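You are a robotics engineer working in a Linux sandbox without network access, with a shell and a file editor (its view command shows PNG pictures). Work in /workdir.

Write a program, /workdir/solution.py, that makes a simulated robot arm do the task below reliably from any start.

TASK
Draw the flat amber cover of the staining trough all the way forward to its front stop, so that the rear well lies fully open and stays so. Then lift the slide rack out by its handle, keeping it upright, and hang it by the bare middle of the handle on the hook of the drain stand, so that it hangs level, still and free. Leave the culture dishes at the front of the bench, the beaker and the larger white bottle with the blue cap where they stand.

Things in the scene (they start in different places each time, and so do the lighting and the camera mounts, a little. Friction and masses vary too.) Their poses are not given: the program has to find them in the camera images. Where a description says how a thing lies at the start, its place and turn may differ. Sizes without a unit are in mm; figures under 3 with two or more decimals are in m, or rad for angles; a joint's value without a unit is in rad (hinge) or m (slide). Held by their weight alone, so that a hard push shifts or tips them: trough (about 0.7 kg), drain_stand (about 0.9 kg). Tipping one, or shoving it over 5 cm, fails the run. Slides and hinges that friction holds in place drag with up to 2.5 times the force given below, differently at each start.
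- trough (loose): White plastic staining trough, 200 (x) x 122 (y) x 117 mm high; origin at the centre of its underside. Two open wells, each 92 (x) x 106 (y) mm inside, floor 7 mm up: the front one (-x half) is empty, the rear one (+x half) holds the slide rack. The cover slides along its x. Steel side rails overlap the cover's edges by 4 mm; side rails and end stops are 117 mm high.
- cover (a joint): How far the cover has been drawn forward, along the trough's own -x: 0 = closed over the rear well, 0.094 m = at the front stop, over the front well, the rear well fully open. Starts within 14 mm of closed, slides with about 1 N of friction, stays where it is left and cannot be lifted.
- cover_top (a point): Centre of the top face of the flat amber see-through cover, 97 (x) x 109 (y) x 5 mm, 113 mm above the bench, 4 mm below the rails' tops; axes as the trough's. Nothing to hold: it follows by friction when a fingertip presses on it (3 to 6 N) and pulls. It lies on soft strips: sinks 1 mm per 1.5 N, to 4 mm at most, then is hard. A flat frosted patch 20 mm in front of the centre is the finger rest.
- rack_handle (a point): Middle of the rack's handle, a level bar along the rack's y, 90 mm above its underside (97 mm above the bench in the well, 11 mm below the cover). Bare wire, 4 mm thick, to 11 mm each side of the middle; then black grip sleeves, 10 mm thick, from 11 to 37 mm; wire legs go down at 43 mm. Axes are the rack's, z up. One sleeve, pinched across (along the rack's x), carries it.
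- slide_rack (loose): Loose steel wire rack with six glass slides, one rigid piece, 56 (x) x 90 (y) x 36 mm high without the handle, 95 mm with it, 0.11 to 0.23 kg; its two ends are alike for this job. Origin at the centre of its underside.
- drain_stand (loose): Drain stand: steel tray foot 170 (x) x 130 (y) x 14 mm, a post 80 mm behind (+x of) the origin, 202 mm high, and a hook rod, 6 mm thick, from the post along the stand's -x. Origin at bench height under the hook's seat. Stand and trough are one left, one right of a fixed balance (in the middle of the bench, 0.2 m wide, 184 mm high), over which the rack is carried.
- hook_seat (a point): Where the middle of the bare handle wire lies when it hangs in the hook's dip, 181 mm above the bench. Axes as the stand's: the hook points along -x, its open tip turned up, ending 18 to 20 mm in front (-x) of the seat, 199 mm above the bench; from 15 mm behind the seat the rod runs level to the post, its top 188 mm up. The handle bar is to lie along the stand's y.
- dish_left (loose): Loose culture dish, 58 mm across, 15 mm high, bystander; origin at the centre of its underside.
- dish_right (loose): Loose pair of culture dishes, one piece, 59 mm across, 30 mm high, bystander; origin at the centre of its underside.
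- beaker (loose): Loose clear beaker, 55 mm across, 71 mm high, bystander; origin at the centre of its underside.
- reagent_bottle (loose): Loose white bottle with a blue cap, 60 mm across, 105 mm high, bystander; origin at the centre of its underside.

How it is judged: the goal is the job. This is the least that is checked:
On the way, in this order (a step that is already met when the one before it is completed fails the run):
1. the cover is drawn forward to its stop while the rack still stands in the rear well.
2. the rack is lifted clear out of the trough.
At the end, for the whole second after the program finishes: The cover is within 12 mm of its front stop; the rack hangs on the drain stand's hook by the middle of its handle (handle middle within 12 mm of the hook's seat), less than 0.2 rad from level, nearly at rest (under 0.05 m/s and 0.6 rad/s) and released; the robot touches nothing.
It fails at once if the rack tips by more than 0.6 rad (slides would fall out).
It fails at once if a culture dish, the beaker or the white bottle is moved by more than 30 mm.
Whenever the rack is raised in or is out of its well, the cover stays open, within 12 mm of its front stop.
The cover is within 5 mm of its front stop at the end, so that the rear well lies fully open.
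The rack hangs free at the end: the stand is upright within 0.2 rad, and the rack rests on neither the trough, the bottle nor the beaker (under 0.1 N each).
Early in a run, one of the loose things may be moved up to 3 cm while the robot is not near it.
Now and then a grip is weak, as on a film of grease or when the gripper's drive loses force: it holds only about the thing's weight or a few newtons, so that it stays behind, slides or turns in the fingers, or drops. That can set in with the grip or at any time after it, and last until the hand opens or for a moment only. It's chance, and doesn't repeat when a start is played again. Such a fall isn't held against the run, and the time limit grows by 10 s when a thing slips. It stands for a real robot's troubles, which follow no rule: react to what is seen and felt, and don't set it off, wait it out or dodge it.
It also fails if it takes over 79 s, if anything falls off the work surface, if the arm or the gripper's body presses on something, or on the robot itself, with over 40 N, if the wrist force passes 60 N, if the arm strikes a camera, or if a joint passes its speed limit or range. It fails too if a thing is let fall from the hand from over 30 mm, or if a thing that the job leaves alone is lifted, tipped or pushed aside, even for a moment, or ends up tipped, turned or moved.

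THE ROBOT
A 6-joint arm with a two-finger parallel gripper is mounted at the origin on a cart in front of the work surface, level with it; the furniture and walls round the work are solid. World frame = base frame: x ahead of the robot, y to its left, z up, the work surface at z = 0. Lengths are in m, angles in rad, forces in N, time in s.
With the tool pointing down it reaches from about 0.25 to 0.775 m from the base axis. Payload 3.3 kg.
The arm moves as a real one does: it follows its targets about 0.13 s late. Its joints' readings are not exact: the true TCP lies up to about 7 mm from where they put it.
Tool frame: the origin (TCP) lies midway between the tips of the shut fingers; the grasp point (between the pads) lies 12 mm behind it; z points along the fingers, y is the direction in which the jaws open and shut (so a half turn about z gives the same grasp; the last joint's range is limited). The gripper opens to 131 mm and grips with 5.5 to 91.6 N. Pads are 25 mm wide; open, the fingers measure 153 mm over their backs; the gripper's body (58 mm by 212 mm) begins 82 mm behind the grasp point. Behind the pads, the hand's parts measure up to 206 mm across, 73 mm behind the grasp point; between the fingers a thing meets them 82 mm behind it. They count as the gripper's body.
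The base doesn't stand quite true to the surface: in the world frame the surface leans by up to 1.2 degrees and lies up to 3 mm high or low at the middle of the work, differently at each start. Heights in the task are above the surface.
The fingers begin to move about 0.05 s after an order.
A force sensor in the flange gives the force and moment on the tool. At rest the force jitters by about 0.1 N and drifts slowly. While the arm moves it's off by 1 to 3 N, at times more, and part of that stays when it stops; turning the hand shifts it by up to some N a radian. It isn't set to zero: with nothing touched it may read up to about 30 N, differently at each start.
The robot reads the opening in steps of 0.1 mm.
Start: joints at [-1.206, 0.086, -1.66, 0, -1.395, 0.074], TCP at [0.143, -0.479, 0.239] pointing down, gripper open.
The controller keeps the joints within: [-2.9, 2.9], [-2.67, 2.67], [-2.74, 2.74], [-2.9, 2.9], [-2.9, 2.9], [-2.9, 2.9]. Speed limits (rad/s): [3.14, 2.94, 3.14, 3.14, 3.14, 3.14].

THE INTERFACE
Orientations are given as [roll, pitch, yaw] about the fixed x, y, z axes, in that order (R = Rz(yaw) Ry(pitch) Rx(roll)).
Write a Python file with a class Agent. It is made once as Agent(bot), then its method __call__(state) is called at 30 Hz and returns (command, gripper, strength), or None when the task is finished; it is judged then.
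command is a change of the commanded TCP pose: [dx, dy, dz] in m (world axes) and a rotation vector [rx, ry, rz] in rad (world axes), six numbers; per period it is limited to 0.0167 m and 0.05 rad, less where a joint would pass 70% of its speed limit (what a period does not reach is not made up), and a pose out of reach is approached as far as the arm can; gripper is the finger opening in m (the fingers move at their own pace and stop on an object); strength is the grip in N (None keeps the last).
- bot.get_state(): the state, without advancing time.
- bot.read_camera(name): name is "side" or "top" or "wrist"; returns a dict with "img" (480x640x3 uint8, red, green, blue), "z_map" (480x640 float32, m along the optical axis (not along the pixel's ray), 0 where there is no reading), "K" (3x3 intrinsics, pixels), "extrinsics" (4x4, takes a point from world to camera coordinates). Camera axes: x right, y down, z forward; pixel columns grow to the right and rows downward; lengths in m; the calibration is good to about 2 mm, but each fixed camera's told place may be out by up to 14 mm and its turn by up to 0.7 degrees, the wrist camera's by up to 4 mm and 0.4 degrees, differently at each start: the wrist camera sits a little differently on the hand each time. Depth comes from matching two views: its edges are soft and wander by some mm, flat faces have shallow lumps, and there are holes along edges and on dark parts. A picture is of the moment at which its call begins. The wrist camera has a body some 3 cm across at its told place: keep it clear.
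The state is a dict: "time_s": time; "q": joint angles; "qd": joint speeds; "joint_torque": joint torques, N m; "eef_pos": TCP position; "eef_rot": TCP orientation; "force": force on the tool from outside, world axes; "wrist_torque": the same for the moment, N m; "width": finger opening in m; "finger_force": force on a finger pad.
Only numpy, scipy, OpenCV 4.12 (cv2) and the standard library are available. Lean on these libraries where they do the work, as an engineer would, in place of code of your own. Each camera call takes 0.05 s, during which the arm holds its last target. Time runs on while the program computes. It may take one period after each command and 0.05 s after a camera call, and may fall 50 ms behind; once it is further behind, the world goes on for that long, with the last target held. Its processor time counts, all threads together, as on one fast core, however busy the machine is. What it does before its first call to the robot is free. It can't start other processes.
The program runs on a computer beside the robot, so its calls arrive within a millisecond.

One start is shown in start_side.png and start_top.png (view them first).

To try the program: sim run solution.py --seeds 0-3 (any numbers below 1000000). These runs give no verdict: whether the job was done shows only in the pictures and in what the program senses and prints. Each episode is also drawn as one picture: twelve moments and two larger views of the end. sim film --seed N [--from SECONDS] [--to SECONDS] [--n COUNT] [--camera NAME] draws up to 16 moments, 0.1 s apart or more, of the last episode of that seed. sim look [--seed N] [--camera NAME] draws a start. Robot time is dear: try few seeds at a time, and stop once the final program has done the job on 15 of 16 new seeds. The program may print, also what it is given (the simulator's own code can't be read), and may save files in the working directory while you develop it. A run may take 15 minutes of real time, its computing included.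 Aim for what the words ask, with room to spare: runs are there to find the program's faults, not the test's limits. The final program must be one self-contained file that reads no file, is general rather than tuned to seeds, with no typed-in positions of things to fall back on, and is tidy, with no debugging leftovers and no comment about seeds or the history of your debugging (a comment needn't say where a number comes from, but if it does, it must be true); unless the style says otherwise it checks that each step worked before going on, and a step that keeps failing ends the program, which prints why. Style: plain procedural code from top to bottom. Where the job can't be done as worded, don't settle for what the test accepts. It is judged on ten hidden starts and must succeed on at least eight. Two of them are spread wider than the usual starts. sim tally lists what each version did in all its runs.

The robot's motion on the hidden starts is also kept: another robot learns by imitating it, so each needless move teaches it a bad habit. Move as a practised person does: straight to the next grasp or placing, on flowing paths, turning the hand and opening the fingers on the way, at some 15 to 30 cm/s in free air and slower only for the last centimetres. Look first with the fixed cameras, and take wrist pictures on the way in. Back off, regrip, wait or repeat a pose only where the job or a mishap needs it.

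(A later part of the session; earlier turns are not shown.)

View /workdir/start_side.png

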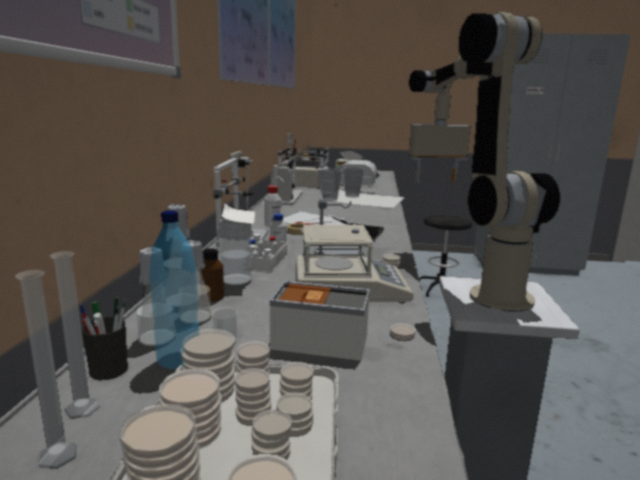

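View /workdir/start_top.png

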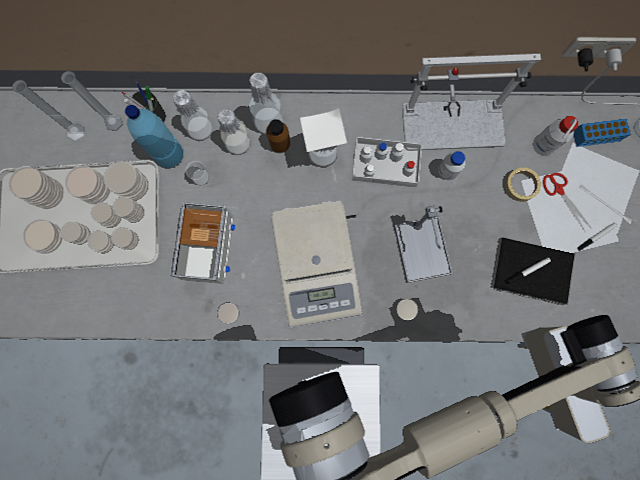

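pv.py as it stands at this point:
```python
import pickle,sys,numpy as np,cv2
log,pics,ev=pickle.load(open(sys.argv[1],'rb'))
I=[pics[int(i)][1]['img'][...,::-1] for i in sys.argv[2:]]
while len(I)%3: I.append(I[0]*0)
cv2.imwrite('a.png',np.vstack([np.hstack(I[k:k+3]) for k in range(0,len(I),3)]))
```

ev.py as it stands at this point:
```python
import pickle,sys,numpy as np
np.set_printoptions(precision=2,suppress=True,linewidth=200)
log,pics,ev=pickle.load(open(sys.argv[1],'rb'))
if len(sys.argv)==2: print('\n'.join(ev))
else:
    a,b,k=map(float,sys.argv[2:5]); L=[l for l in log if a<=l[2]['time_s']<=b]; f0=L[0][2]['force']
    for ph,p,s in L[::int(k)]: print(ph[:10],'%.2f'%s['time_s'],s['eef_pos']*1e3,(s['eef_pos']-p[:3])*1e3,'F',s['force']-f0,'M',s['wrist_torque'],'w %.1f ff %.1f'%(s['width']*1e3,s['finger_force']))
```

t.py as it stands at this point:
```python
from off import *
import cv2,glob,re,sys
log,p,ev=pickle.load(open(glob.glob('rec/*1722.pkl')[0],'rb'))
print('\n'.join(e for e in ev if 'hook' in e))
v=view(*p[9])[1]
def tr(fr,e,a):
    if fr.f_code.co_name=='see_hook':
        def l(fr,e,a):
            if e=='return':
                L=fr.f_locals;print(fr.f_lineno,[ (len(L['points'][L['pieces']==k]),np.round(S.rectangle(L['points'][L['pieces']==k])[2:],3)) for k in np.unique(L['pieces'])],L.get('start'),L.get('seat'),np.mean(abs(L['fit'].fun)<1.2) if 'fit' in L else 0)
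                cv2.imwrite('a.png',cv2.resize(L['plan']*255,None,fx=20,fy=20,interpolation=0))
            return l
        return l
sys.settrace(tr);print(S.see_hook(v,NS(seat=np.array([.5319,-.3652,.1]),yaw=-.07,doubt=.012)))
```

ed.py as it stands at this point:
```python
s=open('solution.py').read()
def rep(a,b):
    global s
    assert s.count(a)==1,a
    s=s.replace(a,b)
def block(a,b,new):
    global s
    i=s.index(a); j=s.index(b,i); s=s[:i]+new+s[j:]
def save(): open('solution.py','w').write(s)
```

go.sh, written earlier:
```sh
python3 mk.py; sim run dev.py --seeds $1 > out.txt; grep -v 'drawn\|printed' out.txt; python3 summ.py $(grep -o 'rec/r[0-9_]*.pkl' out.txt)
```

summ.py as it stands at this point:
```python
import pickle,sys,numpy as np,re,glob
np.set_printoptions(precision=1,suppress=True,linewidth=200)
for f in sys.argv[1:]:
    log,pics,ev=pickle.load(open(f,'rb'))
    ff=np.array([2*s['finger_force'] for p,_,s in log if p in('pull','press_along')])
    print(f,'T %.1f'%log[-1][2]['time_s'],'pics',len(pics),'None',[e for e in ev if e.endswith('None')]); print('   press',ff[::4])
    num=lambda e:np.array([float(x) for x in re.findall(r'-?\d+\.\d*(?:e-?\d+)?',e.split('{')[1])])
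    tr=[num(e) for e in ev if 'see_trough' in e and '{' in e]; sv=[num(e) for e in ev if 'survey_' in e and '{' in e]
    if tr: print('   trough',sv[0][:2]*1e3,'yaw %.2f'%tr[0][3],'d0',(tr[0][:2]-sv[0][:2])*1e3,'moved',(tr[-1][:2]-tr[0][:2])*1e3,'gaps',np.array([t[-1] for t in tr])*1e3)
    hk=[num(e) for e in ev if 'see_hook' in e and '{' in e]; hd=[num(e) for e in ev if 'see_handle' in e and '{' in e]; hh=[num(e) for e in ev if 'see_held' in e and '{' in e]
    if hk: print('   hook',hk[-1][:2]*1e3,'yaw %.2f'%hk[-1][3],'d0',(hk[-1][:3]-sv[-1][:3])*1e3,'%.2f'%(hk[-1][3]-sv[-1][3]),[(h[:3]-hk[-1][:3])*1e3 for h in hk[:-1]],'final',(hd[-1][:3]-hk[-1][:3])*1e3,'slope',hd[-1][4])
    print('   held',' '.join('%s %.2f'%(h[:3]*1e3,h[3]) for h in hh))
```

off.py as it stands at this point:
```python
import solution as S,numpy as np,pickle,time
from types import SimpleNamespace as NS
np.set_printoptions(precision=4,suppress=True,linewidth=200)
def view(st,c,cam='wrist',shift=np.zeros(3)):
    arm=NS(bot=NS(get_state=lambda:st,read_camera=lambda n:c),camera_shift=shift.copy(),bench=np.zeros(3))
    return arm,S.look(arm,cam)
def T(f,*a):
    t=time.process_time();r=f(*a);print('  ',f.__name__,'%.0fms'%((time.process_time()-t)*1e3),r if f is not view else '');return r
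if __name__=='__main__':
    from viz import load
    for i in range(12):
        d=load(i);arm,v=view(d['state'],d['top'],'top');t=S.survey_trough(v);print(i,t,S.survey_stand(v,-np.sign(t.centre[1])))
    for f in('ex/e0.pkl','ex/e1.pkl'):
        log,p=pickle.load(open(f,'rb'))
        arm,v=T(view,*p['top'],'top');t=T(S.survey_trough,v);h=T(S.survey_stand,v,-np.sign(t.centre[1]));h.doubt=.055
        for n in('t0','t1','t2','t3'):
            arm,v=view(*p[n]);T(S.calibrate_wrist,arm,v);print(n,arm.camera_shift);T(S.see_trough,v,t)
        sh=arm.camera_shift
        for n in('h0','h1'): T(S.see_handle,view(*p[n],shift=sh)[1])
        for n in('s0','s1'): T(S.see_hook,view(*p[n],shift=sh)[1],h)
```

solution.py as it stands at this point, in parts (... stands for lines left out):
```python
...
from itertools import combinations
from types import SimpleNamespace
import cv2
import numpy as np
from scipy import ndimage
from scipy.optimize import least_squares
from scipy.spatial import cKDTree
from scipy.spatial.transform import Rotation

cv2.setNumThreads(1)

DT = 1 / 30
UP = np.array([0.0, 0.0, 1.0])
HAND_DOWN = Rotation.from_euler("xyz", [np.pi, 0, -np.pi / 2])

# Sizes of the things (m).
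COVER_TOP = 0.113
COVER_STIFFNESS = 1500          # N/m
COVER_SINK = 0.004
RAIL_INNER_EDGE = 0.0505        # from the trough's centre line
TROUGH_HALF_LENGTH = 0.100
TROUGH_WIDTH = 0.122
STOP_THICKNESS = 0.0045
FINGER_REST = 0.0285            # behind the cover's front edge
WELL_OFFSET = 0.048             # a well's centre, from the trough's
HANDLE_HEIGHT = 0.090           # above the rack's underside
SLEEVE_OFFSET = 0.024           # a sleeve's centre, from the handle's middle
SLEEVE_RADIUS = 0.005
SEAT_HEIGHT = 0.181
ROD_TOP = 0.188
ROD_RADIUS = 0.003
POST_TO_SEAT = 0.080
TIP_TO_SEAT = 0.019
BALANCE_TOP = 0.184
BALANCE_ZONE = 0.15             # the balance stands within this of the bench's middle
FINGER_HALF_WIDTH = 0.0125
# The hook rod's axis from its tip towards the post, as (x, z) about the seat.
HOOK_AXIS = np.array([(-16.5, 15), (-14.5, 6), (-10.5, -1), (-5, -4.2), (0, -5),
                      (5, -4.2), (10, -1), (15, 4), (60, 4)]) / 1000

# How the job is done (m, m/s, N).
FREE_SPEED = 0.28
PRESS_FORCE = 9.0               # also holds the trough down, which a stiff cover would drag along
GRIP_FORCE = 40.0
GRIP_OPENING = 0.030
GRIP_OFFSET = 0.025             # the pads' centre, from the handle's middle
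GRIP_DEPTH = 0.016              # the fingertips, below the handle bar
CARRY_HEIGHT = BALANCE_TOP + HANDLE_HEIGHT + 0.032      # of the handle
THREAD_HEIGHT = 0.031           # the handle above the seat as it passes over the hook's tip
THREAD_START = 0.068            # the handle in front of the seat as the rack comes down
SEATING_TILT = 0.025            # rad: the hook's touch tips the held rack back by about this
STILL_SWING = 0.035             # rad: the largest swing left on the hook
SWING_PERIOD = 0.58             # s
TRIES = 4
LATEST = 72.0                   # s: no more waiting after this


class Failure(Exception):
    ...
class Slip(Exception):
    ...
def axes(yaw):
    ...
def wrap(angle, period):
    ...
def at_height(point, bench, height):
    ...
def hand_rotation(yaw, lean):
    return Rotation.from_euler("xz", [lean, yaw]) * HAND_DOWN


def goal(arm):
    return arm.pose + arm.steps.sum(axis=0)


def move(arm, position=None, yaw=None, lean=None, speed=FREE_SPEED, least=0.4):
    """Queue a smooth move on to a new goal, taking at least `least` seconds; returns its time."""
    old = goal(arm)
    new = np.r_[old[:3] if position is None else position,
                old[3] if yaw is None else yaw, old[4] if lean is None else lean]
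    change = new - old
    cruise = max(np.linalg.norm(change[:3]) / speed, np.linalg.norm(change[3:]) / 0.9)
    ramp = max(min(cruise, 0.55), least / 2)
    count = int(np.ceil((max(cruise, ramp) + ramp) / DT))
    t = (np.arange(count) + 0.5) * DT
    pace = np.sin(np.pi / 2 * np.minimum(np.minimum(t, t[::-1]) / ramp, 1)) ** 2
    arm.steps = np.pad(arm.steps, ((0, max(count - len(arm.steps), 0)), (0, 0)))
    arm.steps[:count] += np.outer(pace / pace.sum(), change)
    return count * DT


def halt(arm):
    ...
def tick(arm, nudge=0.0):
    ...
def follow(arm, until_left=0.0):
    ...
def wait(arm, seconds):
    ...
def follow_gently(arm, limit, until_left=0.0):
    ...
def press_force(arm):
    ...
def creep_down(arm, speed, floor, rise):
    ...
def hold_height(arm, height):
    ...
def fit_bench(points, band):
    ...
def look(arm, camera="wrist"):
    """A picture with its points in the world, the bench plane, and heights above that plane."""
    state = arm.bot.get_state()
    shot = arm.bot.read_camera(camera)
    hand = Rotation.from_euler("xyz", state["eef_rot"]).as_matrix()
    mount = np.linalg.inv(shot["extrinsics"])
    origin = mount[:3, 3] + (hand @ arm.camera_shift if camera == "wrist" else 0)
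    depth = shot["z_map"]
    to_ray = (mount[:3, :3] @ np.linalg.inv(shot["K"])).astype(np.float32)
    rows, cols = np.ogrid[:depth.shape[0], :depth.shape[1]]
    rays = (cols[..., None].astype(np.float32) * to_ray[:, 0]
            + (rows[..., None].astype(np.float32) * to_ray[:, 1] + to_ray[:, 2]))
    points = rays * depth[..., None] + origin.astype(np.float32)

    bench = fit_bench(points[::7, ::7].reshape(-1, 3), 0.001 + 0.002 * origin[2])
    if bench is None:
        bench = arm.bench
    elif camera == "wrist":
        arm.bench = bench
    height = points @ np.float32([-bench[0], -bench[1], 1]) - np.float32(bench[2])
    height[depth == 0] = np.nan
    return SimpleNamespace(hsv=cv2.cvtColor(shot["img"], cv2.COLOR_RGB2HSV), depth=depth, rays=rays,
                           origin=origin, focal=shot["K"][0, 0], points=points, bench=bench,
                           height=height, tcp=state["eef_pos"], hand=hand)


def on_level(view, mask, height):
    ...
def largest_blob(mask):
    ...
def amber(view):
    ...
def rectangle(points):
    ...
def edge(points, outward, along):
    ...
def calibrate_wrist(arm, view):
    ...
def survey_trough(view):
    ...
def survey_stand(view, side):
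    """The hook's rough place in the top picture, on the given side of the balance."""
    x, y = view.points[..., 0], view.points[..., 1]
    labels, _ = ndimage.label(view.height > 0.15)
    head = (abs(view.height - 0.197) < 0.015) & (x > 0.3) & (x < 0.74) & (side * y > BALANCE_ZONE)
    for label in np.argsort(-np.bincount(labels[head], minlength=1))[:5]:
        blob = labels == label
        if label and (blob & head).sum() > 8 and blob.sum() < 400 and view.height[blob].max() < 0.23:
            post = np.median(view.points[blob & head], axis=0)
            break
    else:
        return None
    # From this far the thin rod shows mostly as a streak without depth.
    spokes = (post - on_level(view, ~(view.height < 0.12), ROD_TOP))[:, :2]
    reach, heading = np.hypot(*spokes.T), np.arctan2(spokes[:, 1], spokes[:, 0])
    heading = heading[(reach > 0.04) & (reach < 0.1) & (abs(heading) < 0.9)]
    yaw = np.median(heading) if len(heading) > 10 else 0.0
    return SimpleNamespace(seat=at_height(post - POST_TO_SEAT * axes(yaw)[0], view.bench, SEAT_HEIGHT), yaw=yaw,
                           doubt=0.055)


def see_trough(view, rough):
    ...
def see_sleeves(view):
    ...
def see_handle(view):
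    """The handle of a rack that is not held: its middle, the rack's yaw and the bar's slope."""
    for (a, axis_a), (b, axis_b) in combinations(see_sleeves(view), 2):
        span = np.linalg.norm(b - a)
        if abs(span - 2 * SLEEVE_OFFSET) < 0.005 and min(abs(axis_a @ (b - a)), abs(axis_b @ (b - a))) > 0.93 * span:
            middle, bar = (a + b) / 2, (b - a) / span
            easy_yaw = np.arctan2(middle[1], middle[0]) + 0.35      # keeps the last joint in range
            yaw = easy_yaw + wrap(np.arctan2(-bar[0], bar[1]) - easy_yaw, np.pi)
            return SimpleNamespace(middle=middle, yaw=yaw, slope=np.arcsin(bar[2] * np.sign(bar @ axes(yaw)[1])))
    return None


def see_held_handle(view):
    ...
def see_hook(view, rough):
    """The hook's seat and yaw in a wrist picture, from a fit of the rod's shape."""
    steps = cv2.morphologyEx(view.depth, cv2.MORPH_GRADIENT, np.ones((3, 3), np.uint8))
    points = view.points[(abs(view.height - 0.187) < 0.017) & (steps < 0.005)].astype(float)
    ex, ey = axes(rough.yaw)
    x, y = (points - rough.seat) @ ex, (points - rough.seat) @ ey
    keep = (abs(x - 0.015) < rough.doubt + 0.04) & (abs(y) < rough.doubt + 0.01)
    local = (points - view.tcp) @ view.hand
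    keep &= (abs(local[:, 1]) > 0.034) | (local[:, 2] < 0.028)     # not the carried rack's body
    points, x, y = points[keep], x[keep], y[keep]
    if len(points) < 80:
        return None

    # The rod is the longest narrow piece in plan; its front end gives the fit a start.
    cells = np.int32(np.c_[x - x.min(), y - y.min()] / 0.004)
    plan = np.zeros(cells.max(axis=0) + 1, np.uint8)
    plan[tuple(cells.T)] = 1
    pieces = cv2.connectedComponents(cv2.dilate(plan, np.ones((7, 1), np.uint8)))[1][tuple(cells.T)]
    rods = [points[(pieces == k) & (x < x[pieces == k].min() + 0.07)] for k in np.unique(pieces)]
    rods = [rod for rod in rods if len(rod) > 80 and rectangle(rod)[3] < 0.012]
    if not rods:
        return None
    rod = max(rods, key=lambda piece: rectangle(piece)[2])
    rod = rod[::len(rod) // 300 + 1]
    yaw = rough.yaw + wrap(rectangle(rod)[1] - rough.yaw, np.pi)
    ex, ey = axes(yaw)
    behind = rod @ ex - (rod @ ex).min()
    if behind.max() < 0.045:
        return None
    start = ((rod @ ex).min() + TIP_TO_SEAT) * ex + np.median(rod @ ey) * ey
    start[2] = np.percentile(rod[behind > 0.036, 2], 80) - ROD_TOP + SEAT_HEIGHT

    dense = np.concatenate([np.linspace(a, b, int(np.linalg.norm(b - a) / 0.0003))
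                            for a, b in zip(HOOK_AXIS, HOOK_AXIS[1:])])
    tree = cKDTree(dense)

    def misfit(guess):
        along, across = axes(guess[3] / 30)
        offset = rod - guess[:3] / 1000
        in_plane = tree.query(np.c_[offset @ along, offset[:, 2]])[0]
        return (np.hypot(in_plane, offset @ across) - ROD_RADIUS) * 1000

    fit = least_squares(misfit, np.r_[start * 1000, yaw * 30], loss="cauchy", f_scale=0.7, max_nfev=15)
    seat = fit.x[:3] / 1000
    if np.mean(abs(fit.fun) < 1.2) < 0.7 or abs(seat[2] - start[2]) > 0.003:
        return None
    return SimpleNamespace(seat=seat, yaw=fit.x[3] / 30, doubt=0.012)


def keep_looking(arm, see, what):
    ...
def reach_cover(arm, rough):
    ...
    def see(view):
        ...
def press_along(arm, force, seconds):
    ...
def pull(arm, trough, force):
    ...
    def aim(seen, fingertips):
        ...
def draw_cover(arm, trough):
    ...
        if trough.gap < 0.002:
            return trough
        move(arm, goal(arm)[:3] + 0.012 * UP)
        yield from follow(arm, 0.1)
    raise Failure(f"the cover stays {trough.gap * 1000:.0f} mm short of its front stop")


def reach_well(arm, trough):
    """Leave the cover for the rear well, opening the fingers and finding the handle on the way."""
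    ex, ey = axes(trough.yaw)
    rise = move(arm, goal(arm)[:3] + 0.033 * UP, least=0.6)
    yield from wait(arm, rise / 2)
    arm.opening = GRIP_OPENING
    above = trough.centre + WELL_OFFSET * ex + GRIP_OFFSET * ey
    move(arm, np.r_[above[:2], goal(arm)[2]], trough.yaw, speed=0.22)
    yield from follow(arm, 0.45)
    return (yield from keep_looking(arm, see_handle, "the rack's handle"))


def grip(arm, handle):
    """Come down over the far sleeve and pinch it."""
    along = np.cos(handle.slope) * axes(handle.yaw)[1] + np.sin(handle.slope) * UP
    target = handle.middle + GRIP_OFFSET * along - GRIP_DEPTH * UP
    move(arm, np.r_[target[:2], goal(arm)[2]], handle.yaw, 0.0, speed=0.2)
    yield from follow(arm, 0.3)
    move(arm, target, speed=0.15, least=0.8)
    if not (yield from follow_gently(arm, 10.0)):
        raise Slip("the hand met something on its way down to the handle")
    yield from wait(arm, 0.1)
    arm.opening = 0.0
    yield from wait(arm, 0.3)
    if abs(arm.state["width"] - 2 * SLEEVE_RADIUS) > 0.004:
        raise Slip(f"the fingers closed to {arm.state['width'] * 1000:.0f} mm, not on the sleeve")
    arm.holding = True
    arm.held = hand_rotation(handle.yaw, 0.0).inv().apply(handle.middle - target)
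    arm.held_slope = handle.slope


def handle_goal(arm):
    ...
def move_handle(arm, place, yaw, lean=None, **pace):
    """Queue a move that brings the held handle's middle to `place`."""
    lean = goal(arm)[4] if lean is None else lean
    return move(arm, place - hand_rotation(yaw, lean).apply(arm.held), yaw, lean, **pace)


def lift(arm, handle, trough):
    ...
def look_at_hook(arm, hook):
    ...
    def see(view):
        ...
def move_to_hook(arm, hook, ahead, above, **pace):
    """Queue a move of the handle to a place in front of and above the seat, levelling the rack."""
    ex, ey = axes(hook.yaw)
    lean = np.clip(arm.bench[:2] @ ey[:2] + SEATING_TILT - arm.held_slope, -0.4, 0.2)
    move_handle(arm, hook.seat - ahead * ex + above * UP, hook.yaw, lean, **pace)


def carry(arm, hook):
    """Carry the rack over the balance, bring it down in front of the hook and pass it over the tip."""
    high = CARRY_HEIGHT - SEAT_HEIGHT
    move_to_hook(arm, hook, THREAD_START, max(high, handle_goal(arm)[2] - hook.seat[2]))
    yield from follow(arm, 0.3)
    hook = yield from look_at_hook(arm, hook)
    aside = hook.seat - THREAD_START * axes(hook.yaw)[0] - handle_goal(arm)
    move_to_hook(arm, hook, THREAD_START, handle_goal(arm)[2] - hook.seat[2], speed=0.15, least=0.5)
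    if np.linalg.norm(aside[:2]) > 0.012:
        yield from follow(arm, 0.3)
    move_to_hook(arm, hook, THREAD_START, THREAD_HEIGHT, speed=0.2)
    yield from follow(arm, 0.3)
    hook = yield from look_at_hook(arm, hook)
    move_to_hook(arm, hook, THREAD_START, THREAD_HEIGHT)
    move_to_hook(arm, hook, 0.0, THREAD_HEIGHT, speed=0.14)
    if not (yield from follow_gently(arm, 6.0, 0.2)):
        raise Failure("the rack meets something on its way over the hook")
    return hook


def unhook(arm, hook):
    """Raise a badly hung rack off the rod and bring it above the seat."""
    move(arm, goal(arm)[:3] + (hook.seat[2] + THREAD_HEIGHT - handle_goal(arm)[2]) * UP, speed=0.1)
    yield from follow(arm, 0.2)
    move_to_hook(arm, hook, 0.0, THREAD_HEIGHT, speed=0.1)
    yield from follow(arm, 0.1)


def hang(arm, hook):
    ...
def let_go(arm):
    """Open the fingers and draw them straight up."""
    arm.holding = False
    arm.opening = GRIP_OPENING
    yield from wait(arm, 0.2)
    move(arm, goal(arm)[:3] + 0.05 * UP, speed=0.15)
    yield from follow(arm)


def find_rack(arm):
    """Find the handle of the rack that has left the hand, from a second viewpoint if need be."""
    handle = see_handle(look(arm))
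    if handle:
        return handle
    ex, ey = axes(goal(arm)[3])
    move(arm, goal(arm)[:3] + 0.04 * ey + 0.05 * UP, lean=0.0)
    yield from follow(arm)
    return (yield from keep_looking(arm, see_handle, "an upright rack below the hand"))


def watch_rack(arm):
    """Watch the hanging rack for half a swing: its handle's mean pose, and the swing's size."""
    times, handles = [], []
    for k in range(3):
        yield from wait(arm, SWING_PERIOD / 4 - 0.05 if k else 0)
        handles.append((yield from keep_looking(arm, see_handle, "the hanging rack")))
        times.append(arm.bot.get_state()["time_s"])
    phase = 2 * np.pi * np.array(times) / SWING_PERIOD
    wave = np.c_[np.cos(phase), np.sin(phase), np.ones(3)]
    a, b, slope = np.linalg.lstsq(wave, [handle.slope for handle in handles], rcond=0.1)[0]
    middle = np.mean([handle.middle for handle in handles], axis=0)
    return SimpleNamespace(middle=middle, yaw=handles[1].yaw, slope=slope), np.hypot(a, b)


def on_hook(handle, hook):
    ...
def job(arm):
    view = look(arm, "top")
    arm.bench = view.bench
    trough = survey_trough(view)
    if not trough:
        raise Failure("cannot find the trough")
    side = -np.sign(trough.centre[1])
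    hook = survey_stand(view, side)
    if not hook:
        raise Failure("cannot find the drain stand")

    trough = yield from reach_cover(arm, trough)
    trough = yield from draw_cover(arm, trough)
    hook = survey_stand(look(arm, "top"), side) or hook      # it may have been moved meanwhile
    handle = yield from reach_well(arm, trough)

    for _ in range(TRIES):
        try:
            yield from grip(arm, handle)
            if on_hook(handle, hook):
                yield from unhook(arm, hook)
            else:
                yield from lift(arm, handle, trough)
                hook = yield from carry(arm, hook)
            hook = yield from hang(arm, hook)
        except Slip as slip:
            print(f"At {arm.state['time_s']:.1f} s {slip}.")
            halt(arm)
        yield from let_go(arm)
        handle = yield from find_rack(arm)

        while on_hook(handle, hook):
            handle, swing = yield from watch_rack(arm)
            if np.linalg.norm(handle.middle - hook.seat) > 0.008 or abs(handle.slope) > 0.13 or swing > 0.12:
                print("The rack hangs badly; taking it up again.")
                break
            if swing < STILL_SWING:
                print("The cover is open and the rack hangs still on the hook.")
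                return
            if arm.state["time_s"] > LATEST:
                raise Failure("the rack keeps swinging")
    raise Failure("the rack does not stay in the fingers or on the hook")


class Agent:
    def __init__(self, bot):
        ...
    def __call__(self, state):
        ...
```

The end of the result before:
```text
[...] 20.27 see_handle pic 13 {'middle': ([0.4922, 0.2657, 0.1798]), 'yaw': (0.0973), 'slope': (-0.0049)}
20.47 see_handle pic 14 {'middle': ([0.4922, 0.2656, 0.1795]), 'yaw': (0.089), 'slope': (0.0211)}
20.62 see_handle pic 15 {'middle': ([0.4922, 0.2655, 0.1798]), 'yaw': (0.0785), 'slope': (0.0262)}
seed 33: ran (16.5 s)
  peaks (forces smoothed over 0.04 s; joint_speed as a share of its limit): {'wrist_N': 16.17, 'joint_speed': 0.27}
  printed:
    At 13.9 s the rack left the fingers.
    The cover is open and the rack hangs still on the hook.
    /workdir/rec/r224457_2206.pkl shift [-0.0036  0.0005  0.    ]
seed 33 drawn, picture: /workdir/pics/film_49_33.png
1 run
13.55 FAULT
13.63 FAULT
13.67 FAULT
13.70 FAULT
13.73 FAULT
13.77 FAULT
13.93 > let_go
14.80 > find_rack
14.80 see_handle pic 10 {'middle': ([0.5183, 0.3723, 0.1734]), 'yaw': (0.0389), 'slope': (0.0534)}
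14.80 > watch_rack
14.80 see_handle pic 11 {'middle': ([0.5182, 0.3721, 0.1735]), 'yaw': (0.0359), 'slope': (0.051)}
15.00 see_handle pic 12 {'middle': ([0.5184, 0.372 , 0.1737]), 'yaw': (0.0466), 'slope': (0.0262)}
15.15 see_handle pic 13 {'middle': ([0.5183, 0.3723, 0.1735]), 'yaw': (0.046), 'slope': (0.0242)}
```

```bash
cd /workdir; python3 pv.py rec/*2196.pkl 9 10 11; python3 ev.py rec/*2196.pkl | grep survey; cat > t.py <<'E'
from off import *
import cv2,glob,re,sys
log,p,ev=pickle.load(open(glob.glob('rec/*2196.pkl')[0],'rb'))
v=view(*p[4][:3])[1]; h=S.survey_stand(v,1)
def tr(fr,e,a):
    if fr.f_code.co_name=='see_hook':
        def l(fr,e,a):
            if e=='return':
                L=fr.f_locals;print(fr.f_lineno,len(L['points']),[ (len(L['points'][L['pieces']==k]),np.round(S.rectangle(L['points'][L['pieces']==k])[2:],3)) for k in np.unique(L.get('pieces',[]))],L.get('start'),L.get('seat'),np.mean(abs(L['fit'].fun)<1.2) if 'fit' in L else 0)
            return l
        return l
sys.settrace(tr)
for i in(9,10,11): print(S.see_hook(view(*p[i])[1],h))
E
python3 t.py
t(){ FAULT="$2" OUT=f$1.py python3 mk.py; sim run f$1.py --seeds $1-$1 > o$1.txt; }
t 34 "(('carry',),'abs(p[1])<0.15',0.0099,12)" &
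t 35 "(('carry',),'abs(p[1])<0.15',0.0096,20)" &
wait
for i in 34 35; do cat o$i.txt; f=$(grep -o 'rec/r[0-9_]*.pkl' o$i.txt); python3 ev.py $f | sed -n '/FAULT/,$p' | grep -v FAULT| cut -c1-150|head -30; T=$(python3 ev.py $f | grep -m1 FAULT | cut -d' ' -f1); python3 ev.py $f $T $(python3 -c "print($T+0.8)") 2 | cut -d'M' -f2; done
```

View /workdir/a.png

```text
0.00 survey_trough pic 0 {'centre': ([ 0.5214, -0.3136,  0.    ]), 'yaw': (-0.0384)}
0.00 survey_stand pic 0 {'seat': ([0.5272, 0.2998, 0.188 ]), 'yaw': (-0.1762), 'doubt': (0.055)}
5.38 survey_stand pic 4 {'seat': ([0.5136, 0.3079, 0.1885]), 'yaw': (-0.2274), 'doubt': (0.055)}
402 1871 [(1871, array([0.081, 0.035]))] None None 0
None
402 2208 [(2208, array([0.096, 0.035]))] None None 0
None
427 2249 [(2249, array([0.1  , 0.035]))] [0.5072 0.2947 0.1797] [0.4978 0.2989 0.18  ] 0.9741935483870968
namespace(seat=array([0.4978, 0.2989, 0.18  ]), yaw=np.float64(-0.20718112444839207), doubt=0.012)
seed 34: ran (24.62 s)
  peaks (forces smoothed over 0.04 s; joint_speed as a share of its limit): {'wrist_N': 16.08, 'joint_speed': 0.31}
  printed:
    The rack hangs badly; taking it up again.
    The cover is open and the rack hangs still on the hook.
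    /workdir/rec/r224589_2337.pkl shift [0.0028 0.0021 0.    ]
seed 34 drawn, picture: /workdir/pics/film_51_34.png
1 run
13.35 see_held_handle pic 7 {'middle': ([0.0204, 0.0005, 0.0056]), 'slope': (0.6064)}
13.35 see_hook pic 7 {'seat': ([ 0.4358, -0.294 ,  0.1742]), 'yaw': (0.245), 'doubt': (0.012)}
14.53 see_held_handle pic 8 {'middle': ([0.0207, 0.0005, 0.005 ]), 'slope': (0.619)}
14.53 see_hook pic 8 {'seat': ([ 0.435 , -0.2992,  0.1738]), 'yaw': (0.2213), 'doubt': (0.012)}
15.38 > hang
15.38 see_held_handle pic 9 {'middle': ([0.0202, 0.0004, 0.0063]), 'slope': (0.5931)}
15.38 see_hook pic 9 {'seat': ([ 0.4353, -0.2989,  0.1743]), 'yaw': (0.2138), 'doubt': (0.012)}
16.03 > creep_down
16.80 > let_go
17.70 > find_rack
17.70 see_handle pic 10 {'middle': ([ 0.4348, -0.2982,  0.1742]), 'yaw': (0.2359), 'slope': (-0.1467)}
17.70 > watch_rack
17.70 see_handle pic 11 {'middle': ([ 0.4349, -0.2983,  0.174 ]), 'yaw': (0.2347), 'slope': (-0.1209)}
17.90 see_handle pic 12 {'middle': ([ 0.435 , -0.2989,  0.1741]), 'yaw': (0.2125), 'slope': (0.1163)}
18.05 see_handle pic 13 {'middle': ([ 0.4351, -0.299 ,  0.1736]), 'yaw': (0.2103), 'slope': (0.148)}
18.05 > grip
19.97 > unhook
20.70 > hang
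20.70 see_held_handle pic 14 {'middle': ([ 0.0236, -0.0001, -0.0148]), 'slope': (-0.006)}
20.70 see_hook pic 14 {'seat': ([ 0.4364, -0.2967,  0.1743]), 'yaw': (0.2503), 'doubt': (0.012)}
21.35 > creep_down
22.05 > let_go
22.92 > find_rack
22.92 see_handle pic 15 {'middle': ([ 0.4358, -0.2968,  0.1741]), 'yaw': (0.2719), 'slope': (0.0403)}
22.92 > watch_rack
22.92 see_handle pic 16 {'middle': ([ 0.4358, -0.2968,  0.174 ]), 'yaw': (0.2659), 'slope': (0.0473)}
23.12 see_handle pic 17 {'middle': ([ 0.4358, -0.2968,  0.1739]), 'yaw': (0.2629), 'slope': (0.0395)}
23.27 see_handle pic 18 {'middle': ([ 0.4358, -0.2967,  0.1739]), 'yaw': (0.2606), 'slope': (0.0222)}
 [ 0.01 -0.07  0.06] w 9.1 ff 40.0
 [ 0.01 -0.06  0.07] w 9.5 ff 16.7
 [-0.03 -0.08  0.07] w 9.9 ff 2.3
 [-0.07 -0.08  0.06] w 9.9 ff 1.2
 [-0.05 -0.08  0.07] w 9.9 ff 1.1
 [ 0.03 -0.07  0.07] w 9.9 ff 1.1
 [ 0.07 -0.06  0.06] w 9.9 ff 1.1
 [-0.21 -0.1   0.08] w 9.2 ff 38.8
 [-0.05 -0.09  0.06] w 9.2 ff 40.0
 [-0.04 -0.08  0.07] w 9.2 ff 40.0
 [-0.03 -0.09  0.09] w 9.2 ff 40.0
 [-0.04 -0.09  0.07] w 9.2 ff 40.0
 [-0.04 -0.13  0.07] w 9.2 ff 40.0
seed 35: ran (16.93 s)
  peaks (forces smoothed over 0.04 s; joint_speed as a share of its limit): {'wrist_N': 15.51, 'joint_speed': 0.23}
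  printed:
    The cover is open and the rack hangs still on the hook.
    /workdir/rec/r224589_2340.pkl shift [ 0.0026 -0.0004  0.    ]
seed 35 drawn, picture: /workdir/pics/film_52_35.png
1 run
11.35 see_held_handle pic 7 {'middle': ([ 0.0256,  0.    , -0.0148]), 'slope': (0.0366)}
11.35 see_hook pic 7 {'seat': ([0.4224, 0.3266, 0.1804]), 'yaw': (0.2327), 'doubt': (0.012)}
12.20 see_held_handle pic 8 {'middle': ([ 0.0257,  0.0001, -0.0151]), 'slope': (0.0521)}
12.20 see_hook pic 8 {'seat': ([0.4247, 0.33  , 0.1798]), 'yaw': (0.2158), 'doubt': (0.012)}
13.05 > hang
13.05 see_held_handle pic 9 {'middle': ([ 0.0256, -0.    , -0.0151]), 'slope': (0.0626)}
13.05 see_hook pic 9 {'seat': ([0.4249, 0.3302, 0.18  ]), 'yaw': (0.2528), 'doubt': (0.012)}
13.70 > creep_down
14.37 > let_go
15.23 > find_rack
15.23 see_handle pic 10 {'middle': ([0.4246, 0.3295, 0.18  ]), 'yaw': (0.2494), 'slope': (0.0226)}
15.23 > watch_rack
15.23 see_handle pic 11 {'middle': ([0.4246, 0.3294, 0.18  ]), 'yaw': (0.2466), 'slope': (0.0367)}
15.43 see_handle pic 12 {'middle': ([0.4246, 0.3294, 0.18  ]), 'yaw': (0.2536), 'slope': (0.0285)}
15.58 see_handle pic 13 {'middle': ([0.4247, 0.3294, 0.1798]), 'yaw': (0.2656), 'slope': (0.0122)}
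 [ 0.05  0.2  -0.07] w 9.1 ff 40.0
 [ 0.04  0.2  -0.07] w 9.1 ff 40.0
 [ 0.03  0.2  -0.07] w 9.6 ff 10.2
 [ 0.03  0.2  -0.06] w 9.8 ff 6.7
 [ 0.03  0.19 -0.06] w 9.8 ff 6.4
 [ 0.03  0.19 -0.06] w 9.8 ff 6.4
 [ 0.02  0.19 -0.06] w 9.8 ff 6.4
 [ 0.03  0.21 -0.06] w 9.8 ff 6.4
 [ 0.01  0.18 -0.06] w 9.8 ff 6.4
 [ 0.02  0.2  -0.06] w 9.8 ff 6.4
 [ 0.    0.2  -0.06] w 9.8 ff 6.4
 [ 0.07  0.19 -0.06] w 9.2 ff 40.3
```

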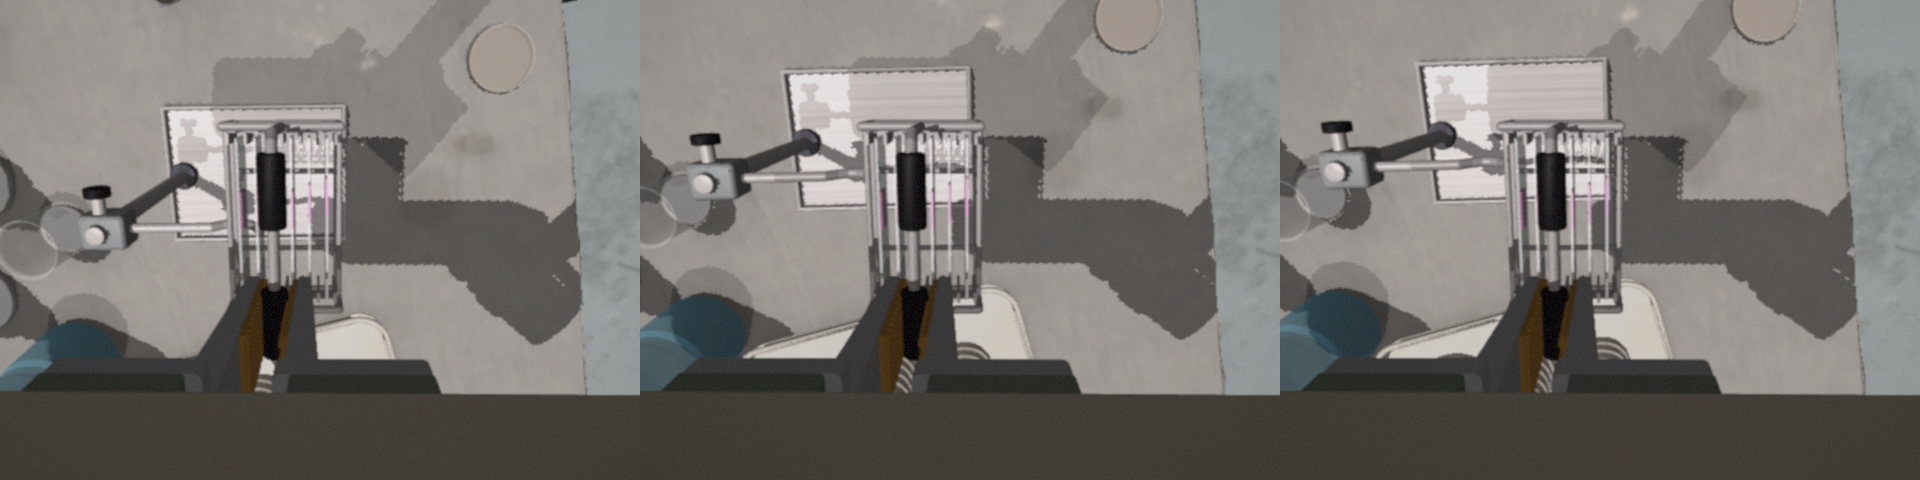

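```bash
cd /workdir; python3 - <<'E'
import pickle,glob,numpy as np
for f in glob.glob('rec/*.pkl'):
    log=pickle.load(open(f,'rb'))[0]
    s=max((l[2] for l in log),key=lambda s:s['q'][5]);p=s['eef_pos']
    print(s['q'].round(2),p.round(3),s['q'][5]-(np.arctan2(p[1],p[0])-s['eef_rot'][2]),.037/np.hypot(*p[:2]))
E
python3 - <<'E'
from ed import *
rep("HAND_DOWN =","LAST_JOINT_LIMIT = 2.86         # rad, a little inside its range\nARM_OFFSET = 0.037              # the arm's plane passes the base axis at this distance\nHAND_DOWN =")
rep("BALANCE_ZONE = 0.15             # the balance stands within this of the bench's middle","BALANCE_HALF_WIDTH = 0.100")
rep("side * y > BALANCE_ZONE","side * y > BALANCE_HALF_WIDTH")
rep("SEATING_TILT =","LOOK_START = 0.092              # the same at the end of the carry, where the rack must not hide the tip\nSEATING_TILT =")
rep("STILL_SWING = 0.035 ","STILL_SWING = 0.028 ")
rep("def move(arm,",'''def possible_yaw(position, yaw):
    """The yaw nearest to the wanted one that the last joint allows at this position."""
    base = np.arctan2(position[1], position[0]) + ARM_OFFSET / np.hypot(position[0], position[1])
    return max(yaw, base + np.pi / 2 - LAST_JOINT_LIMIT)


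def move(arm,''')
rep("    change = new - old\n","    new[3] = possible_yaw(new[:3], new[3])\n    change = new - old\n")
rep('''    return move(arm, place - hand''','''    yaw = possible_yaw(place + GRIP_OFFSET * axes(yaw)[1], yaw)
    return move(arm, place - hand''')
rep('''            easy_yaw = np.arctan2(middle[1], middle[0]) + 0.35      # keeps the last joint in range
            yaw = easy_yaw + wrap(np.arctan2(-bar[0], bar[1]) - easy_yaw, np.pi)
            return SimpleNamespace(middle=middle, yaw=yaw, slope=np.arcsin(bar[2] * np.sign(bar @ axes(yaw)[1])))
''','''            yaw = view.yaw + wrap(np.arctan2(-bar[0], bar[1]) - view.yaw, np.pi)
            return SimpleNamespace(middle=middle, yaw=yaw, slope=np.arcsin(bar[2] * np.sign(bar @ axes(yaw)[1])))
''')
rep('tcp=state["eef_pos"], hand=hand)','tcp=state["eef_pos"], hand=hand, yaw=arm.pose[3])')
rep('''    along = np.cos(handle.slope) * axes''','''    if possible_yaw(handle.middle, handle.yaw) - handle.yaw > 0.08:     # take it half a turn round
        handle.yaw, handle.slope = handle.yaw + np.pi, -handle.slope
    along = np.cos(handle.slope) * axes''')
rep("arm.held = hand_rotation(handle.yaw, 0.0)","arm.held = hand_rotation(*arm.pose[3:])")
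block("    rods = [points[(pieces == k)","    rod = rod[::len",'''    rods = []
    for piece in np.unique(pieces):
        rows, cols = cells[pieces == piece].T
        slices = np.unique(rows)
        wide = slices[ndimage.maximum(cols, rows, slices) - ndimage.minimum(cols, rows, slices) > 3]
        end = min(rows.min() + 18, wide.min() - 1 if len(wide) else np.inf)
        rods.append(points[pieces == piece][rows < end])
    rods = [rod for rod in rods if len(rod) > 80 and rectangle(rod)[3] < 0.012]
    if not rods:
        return None
    rod = max(rods, key=lambda piece: rectangle(piece)[2])
''')
rep("# The rod is the longest narrow piece in plan; its front end gives the fit a start.","# The rod is the longest narrow piece in plan, up to the post's clamp; its front end starts the fit.")
rep(" or abs(seat[2] - start[2]) > 0.003:"," or abs(seat[2] - start[2]) > 0.003 or ((rod - seat) @ ex).min() > -0.004:")
rep("SEATING_TILT - arm.held_slope, -0.4, 0.2)","SEATING_TILT - arm.held_slope, -0.5, 0.2)")
block("    high = CARRY_HEIGHT","def unhook",'''    high = max(CARRY_HEIGHT - SEAT_HEIGHT, handle_goal(arm)[2] - hook.seat[2])
    move_to_hook(arm, hook, LOOK_START, high)
    yield from follow(arm, 0.3)
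    hook = yield from look_at_hook(arm, hook)
    if (hook.seat - handle_goal(arm)) @ axes(hook.yaw)[0] < THREAD_START - 0.01:    # still over the tip
        move_to_hook(arm, hook, THREAD_START, high)
        yield from follow(arm, 0.1)
    move_to_hook(arm, hook, THREAD_START, THREAD_HEIGHT, speed=0.2)
    if not (yield from follow_gently(arm, 10.0, 0.25)):
        raise Failure("the rack meets something as it comes down before the hook")
    hook = yield from look_at_hook(arm, hook)
    move_to_hook(arm, hook, THREAD_START, THREAD_HEIGHT)
    move_to_hook(arm, hook, 0.0, THREAD_HEIGHT, speed=0.14)
    if not (yield from follow_gently(arm, 8.0, 0.2)):
        raise Failure("the rack meets something on its way over the hook")
    return hook


''')
rep('''"""Open the fingers and draw them straight up."""''','''"""Open the fingers and draw them straight back."""''')
rep("goal(arm)[:3] + 0.05 * UP, speed=0.15","goal(arm)[:3] - hand_rotation(*goal(arm)[3:]).apply([0, 0, 0.05]), speed=0.15")
rep('''    hook = survey_stand(look(arm, "top"), side) or hook      # it may have been moved meanwhile
''','''    moved = survey_stand(look(arm, "top"), side)        # the stand may have been shifted meanwhile
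    if moved and np.linalg.norm(moved.seat - hook.seat) < 0.06:
        hook = moved
''')
save()
E
sed -i "s/bench=np.zeros(3))/bench=np.zeros(3),pose=np.r_[st['eef_pos'],st['eef_rot'][2]+np.pi\/2,0])/" off.py
cat > t.py <<'E'
from off import *
import glob,re
num=lambda e:np.array([float(x) for x in re.findall(r'-?\d+\.\d*(?:e-?\d+)?',e.split('{')[1])])
for f in glob.glob('rec/*.pkl'):
    log,p,ev=pickle.load(open(f,'rb')); r=None;o=[]
    for e in ev:
        if 'survey_stand' in e or 'see_hook' in e:
            if 'see_hook' in e:
                h=S.see_hook(view(*p[int(e.split()[3])])[1],r)
                o.append((None if not h else (h.seat-(num(e)[:3] if '{' in e else 0)).round(4)))
            if '{' in e: n=num(e); r=NS(seat=n[:3],yaw=n[3],doubt=n[4])
    print(f,o)
E
python3 t.py
```

```text
[ 0.67  0.1  -1.49  0.03 -1.53  2.12] [0.423 0.298 0.31 ] 0.05239827062928004 0.07152101080586981
[ 0.63  0.05 -1.98 -0.   -1.12  2.16] [0.377 0.231 0.112] 0.08395576553641249 0.0836956625330814
[ 0.78  0.08 -1.9  -0.   -1.16  2.26] [0.357 0.3   0.132] 0.08066470626971078 0.07928347881917994
[ 0.71  0.23 -1.37  0.02 -1.52  2.51] [0.453 0.348 0.299] 0.05438831755023621 0.06483176749670107
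[ 0.78  0.35 -1.42  0.02 -1.36  2.37] [0.449 0.4   0.208] 0.046764731628152756 0.06148681126347304
[ 0.84  0.04 -1.57  0.   -1.53  2.21] [0.35  0.341 0.304] 0.07368583882912016 0.07572483482831133
rec/r224457_2202.pkl [array([0., 0., 0.]), array([-0.    , -0.0001, -0.0002]), array([-0.    ,  0.0001,  0.0001])]
rec/r224457_2198.pkl [array([-0.0001, -0.0002, -0.0002]), array([0.    , 0.0003, 0.0003]), array([-0.0001, -0.0001,  0.0001])]
rec/r224589_2337.pkl [array([-0.0001, -0.0001,  0.0002]), array([ 0.0003,  0.0009, -0.0006]), array([-0.0002,  0.0002, -0.0002]), array([-0.0001,  0.    ,  0.    ])]
rec/r224457_2196.pkl [None, None, array([ 0.0003, -0.0002,  0.0002]), array([-0.    , -0.0001, -0.    ]), array([-0.0003, -0.0002, -0.0001])]
rec/r224457_2206.pkl [array([-0.,  0., -0.]), array([-0.    ,  0.0002,  0.0001]), array([0.0001, 0.0003, 0.0001])]
rec/r224589_2340.pkl [array([0.0001, 0.    , 0.    ]), array([ 0.    ,  0.    , -0.0001]), array([ 0.0001, -0.0001,  0.    ])]
```

```bash
cd /workdir; python3 - <<'E'
from ed import *
rep('''    yield from follow(arm, 0.3)
    hook = yield from look_at_hook(arm, hook)
    if (hook.seat''','''    yield from follow(arm, 0.3)
    try:
        hook = yield from look_at_hook(arm, hook)
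    except Failure:                                     # perhaps hidden under the rack
        move_to_hook(arm, hook, LOOK_START + 0.035, high)
        hook = yield from look_at_hook(arm, hook)
    if (hook.seat''')
i=s.index("def find_rack"); j=s.index("def watch_rack"); fr=s[i:j]
import ed
ed.s=ed.s.replace(fr,'')
fr=fr.replace('Find the handle of the rack that has left the hand, from','Find the handle of the rack below the empty hand, from').replace("    ex, ey = axes(goal(arm)[3])\n","").replace("0.04 * ey","0.04 * axes(goal(arm)[3])[1]")
rep("def reach_well",fr+"def reach_well")
rep('''    return (yield from keep_looking(arm, see_handle, "the rack's handle"))''','''    handle = see_handle(look(arm))
    if not handle:
        yield from follow(arm)
        handle = yield from find_rack(arm)
    return handle''')
save()
E
rm rec/*; bash go.sh 40-43 | cut -c1-300; cat > sp.py <<'E'
import pickle,glob,numpy as np,cv2
R=[]
for f in sorted(glob.glob('rec/*.pkl'))[:4]:
    log=pickle.load(open(f,'rb'))[0]; t=np.array([l[2]['time_s'] for l in log]);P=np.array([l[2]['eef_pos'] for l in log])
    v=np.linalg.norm(np.diff(P,axis=0),axis=1)/np.diff(t); im=np.full((320,1700,3),255,'u1')
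    for k in range(4): cv2.line(im,(0,310-k*80),(1700,310-k*80),(200,200,200))
    for k in range(19): cv2.putText(im,str(k),(k*70,319),0,.4,0)
    cv2.polylines(im,[np.int32(np.c_[t[1:]*70,310-v*800])],0,(255,0,0));cv2.polylines(im,[np.int32(np.c_[t*70,310-P[:,2]*800])],0,(0,0,255))
    cv2.polylines(im,[np.int32(np.c_[1300+(P[:,0]-.25)*1000,310-P[:,2]*1000+30])],0,(0,120,0))
    R.append(im); print(max(l[2]['q'][5] for l in log))
cv2.imwrite('a.png',np.vstack(R))
E
python3 sp.py
```

View /workdir/a.png

```text
seed 40: ran (17.1 s)
  peaks (forces smoothed over 0.04 s; joint_speed as a share of its limit): {'wrist_N': 15.5, 'joint_speed': 0.31}
    The cover is open and the rack hangs still on the hook.
    /workdir/rec/r224735_2473.pkl shift [0.0009 0.0032 0.    ]
seed 41: ran (19.62 s)
  peaks (forces smoothed over 0.04 s; joint_speed as a share of its limit): {'wrist_N': 15.44, 'joint_speed': 0.31}
    The cover is open and the rack hangs still on the hook.
    /workdir/rec/r224735_2476.pkl shift [-0.0017  0.0005  0.    ]
seed 42: ran (18.7 s)
  peaks (forces smoothed over 0.04 s; joint_speed as a share of its limit): {'wrist_N': 16.6, 'joint_speed': 0.27}
    The cover is open and the rack hangs still on the hook.
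    /workdir/rec/r224735_2474.pkl shift [0.0006 0.0022 0.    ]
seed 43: ran (18.7 s)
  peaks (forces smoothed over 0.04 s; joint_speed as a share of its limit): {'wrist_N': 15.8, 'joint_speed': 0.28}
    The cover is open and the rack hangs still on the hook.
    /workdir/rec/r224735_2475.pkl shift [-0.0028  0.0004  0.    ]
4 run
rec/r224735_2473.pkl T 15.8 pics 14 None []
   press [ 1.6  3.4  4.9 15.6 13.  11.6  9.9 11.4 10.2  9.7  9.3  8.6  7.9  8.1  7.5]
   trough [ 446.  -336.4] yaw -0.27 d0 [12.4 14.7] moved [-0.9  1.6] gaps [88.3 68.2 -1.2]
   hook [462.9 283.8] yaw -0.12 d0 [14.9  7.  10.7] -0.01 [array([0.7, 0.5, 0.1]), array([0.6, 0. , 0.2])] final [-0.6 -0.3  0.4] slope -0.0171
   held [ 26.   -0.1 -15. ] -0.01 [ 26.   -0.1 -14.8] -0.02 [ 26.2  -0.  -15.9] 0.01 [ 26.1  -0.1 -15.3] 0.01
rec/r224735_2476.pkl T 18.3 pics 17 None []
   press [ 1.9  3.5  4.9 15.5 13.1 11.4  9.6 10.9  9.4  8.5  7.9  7.5  7.2  7.5  7.9]
   trough [430.3 354.5] yaw 0.19 d0 [  3.8 -12.1] moved [-0.7 -1.6] gaps [90.  71.1 -0.6]
   hook [ 439.1 -303.2] yaw 0.06 d0 [ 5.4 -1.5  6.7] -0.05 [array([-0.1,  2.6, -1.3]), array([ 0.6,  0.5, -0.5])] final [-0.3  0.6 -0.2] slope -0.0215
   held [ 25.4   0.1 -18.3] 0.01 [ 25.4   0.  -17.7] -0.01 [ 25.4   0.  -18. ] -0.01 [ 25.2  -0.1 -17.8] -0.00
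rec/r224735_2474.pkl T 17.4 pics 14 None []
   press [ 1.5  3.4  5.  16.2 14.  11.9  9.5 10.9  9.4  8.5  7.9  7.2  7.3  6.5]
   trough [505.9 239.9] yaw 0.12 d0 [-9.7  2.9] moved [-1.4  0.8] gaps [83.2 61.6 -0.7]
   hook [ 464.2 -334.1] yaw 0.18 d0 [ -0.9   2.8 -16.8] 0.03 [array([-1.2,  2.7, -0.1]), array([ 0.1,  0. , -0.5])] final [-0.2 -0.1 -0.2] slope 0.022
   held [ 24.8   0.1 -15.8] 0.01 [ 24.6   0.1 -15.2] -0.01 [ 24.8   0.1 -16.3] 0.03 [ 24.6   0.1 -16.5] 0.04
rec/r224735_2475.pkl T 17.4 pics 14 None []
   press [ 1.5  3.4  4.9 15.1 13.  11.2  9.1 10.3  8.8  8.   7.7  7.3  7.1  7.8  7.3]
   trough [469.9 253. ] yaw 0.19 d0 [ -1.1 -12.5] moved [-0.6 -1.8] gaps [87.5 67.5 -0.8]
   hook [ 461.7 -321.9] yaw -0.14 d0 [-1.7 -4.1 -4.6] -0.05 [array([-3.4, -2.9,  1.8]), array([-0.5, -0.2, -0.8])] final [-0.7 -0.4  0.1] slope -0.0046
   held [ 25.2   0.2 -16.3] -0.00 [ 25.1   0.1 -15.9] -0.01 [ 25.2   0.1 -15.9] -0.01 [ 25.    0.1 -15.5] -0.02
2.4667484513605014
2.0342405462998294
1.9727924661623972
2.188671530985117
```

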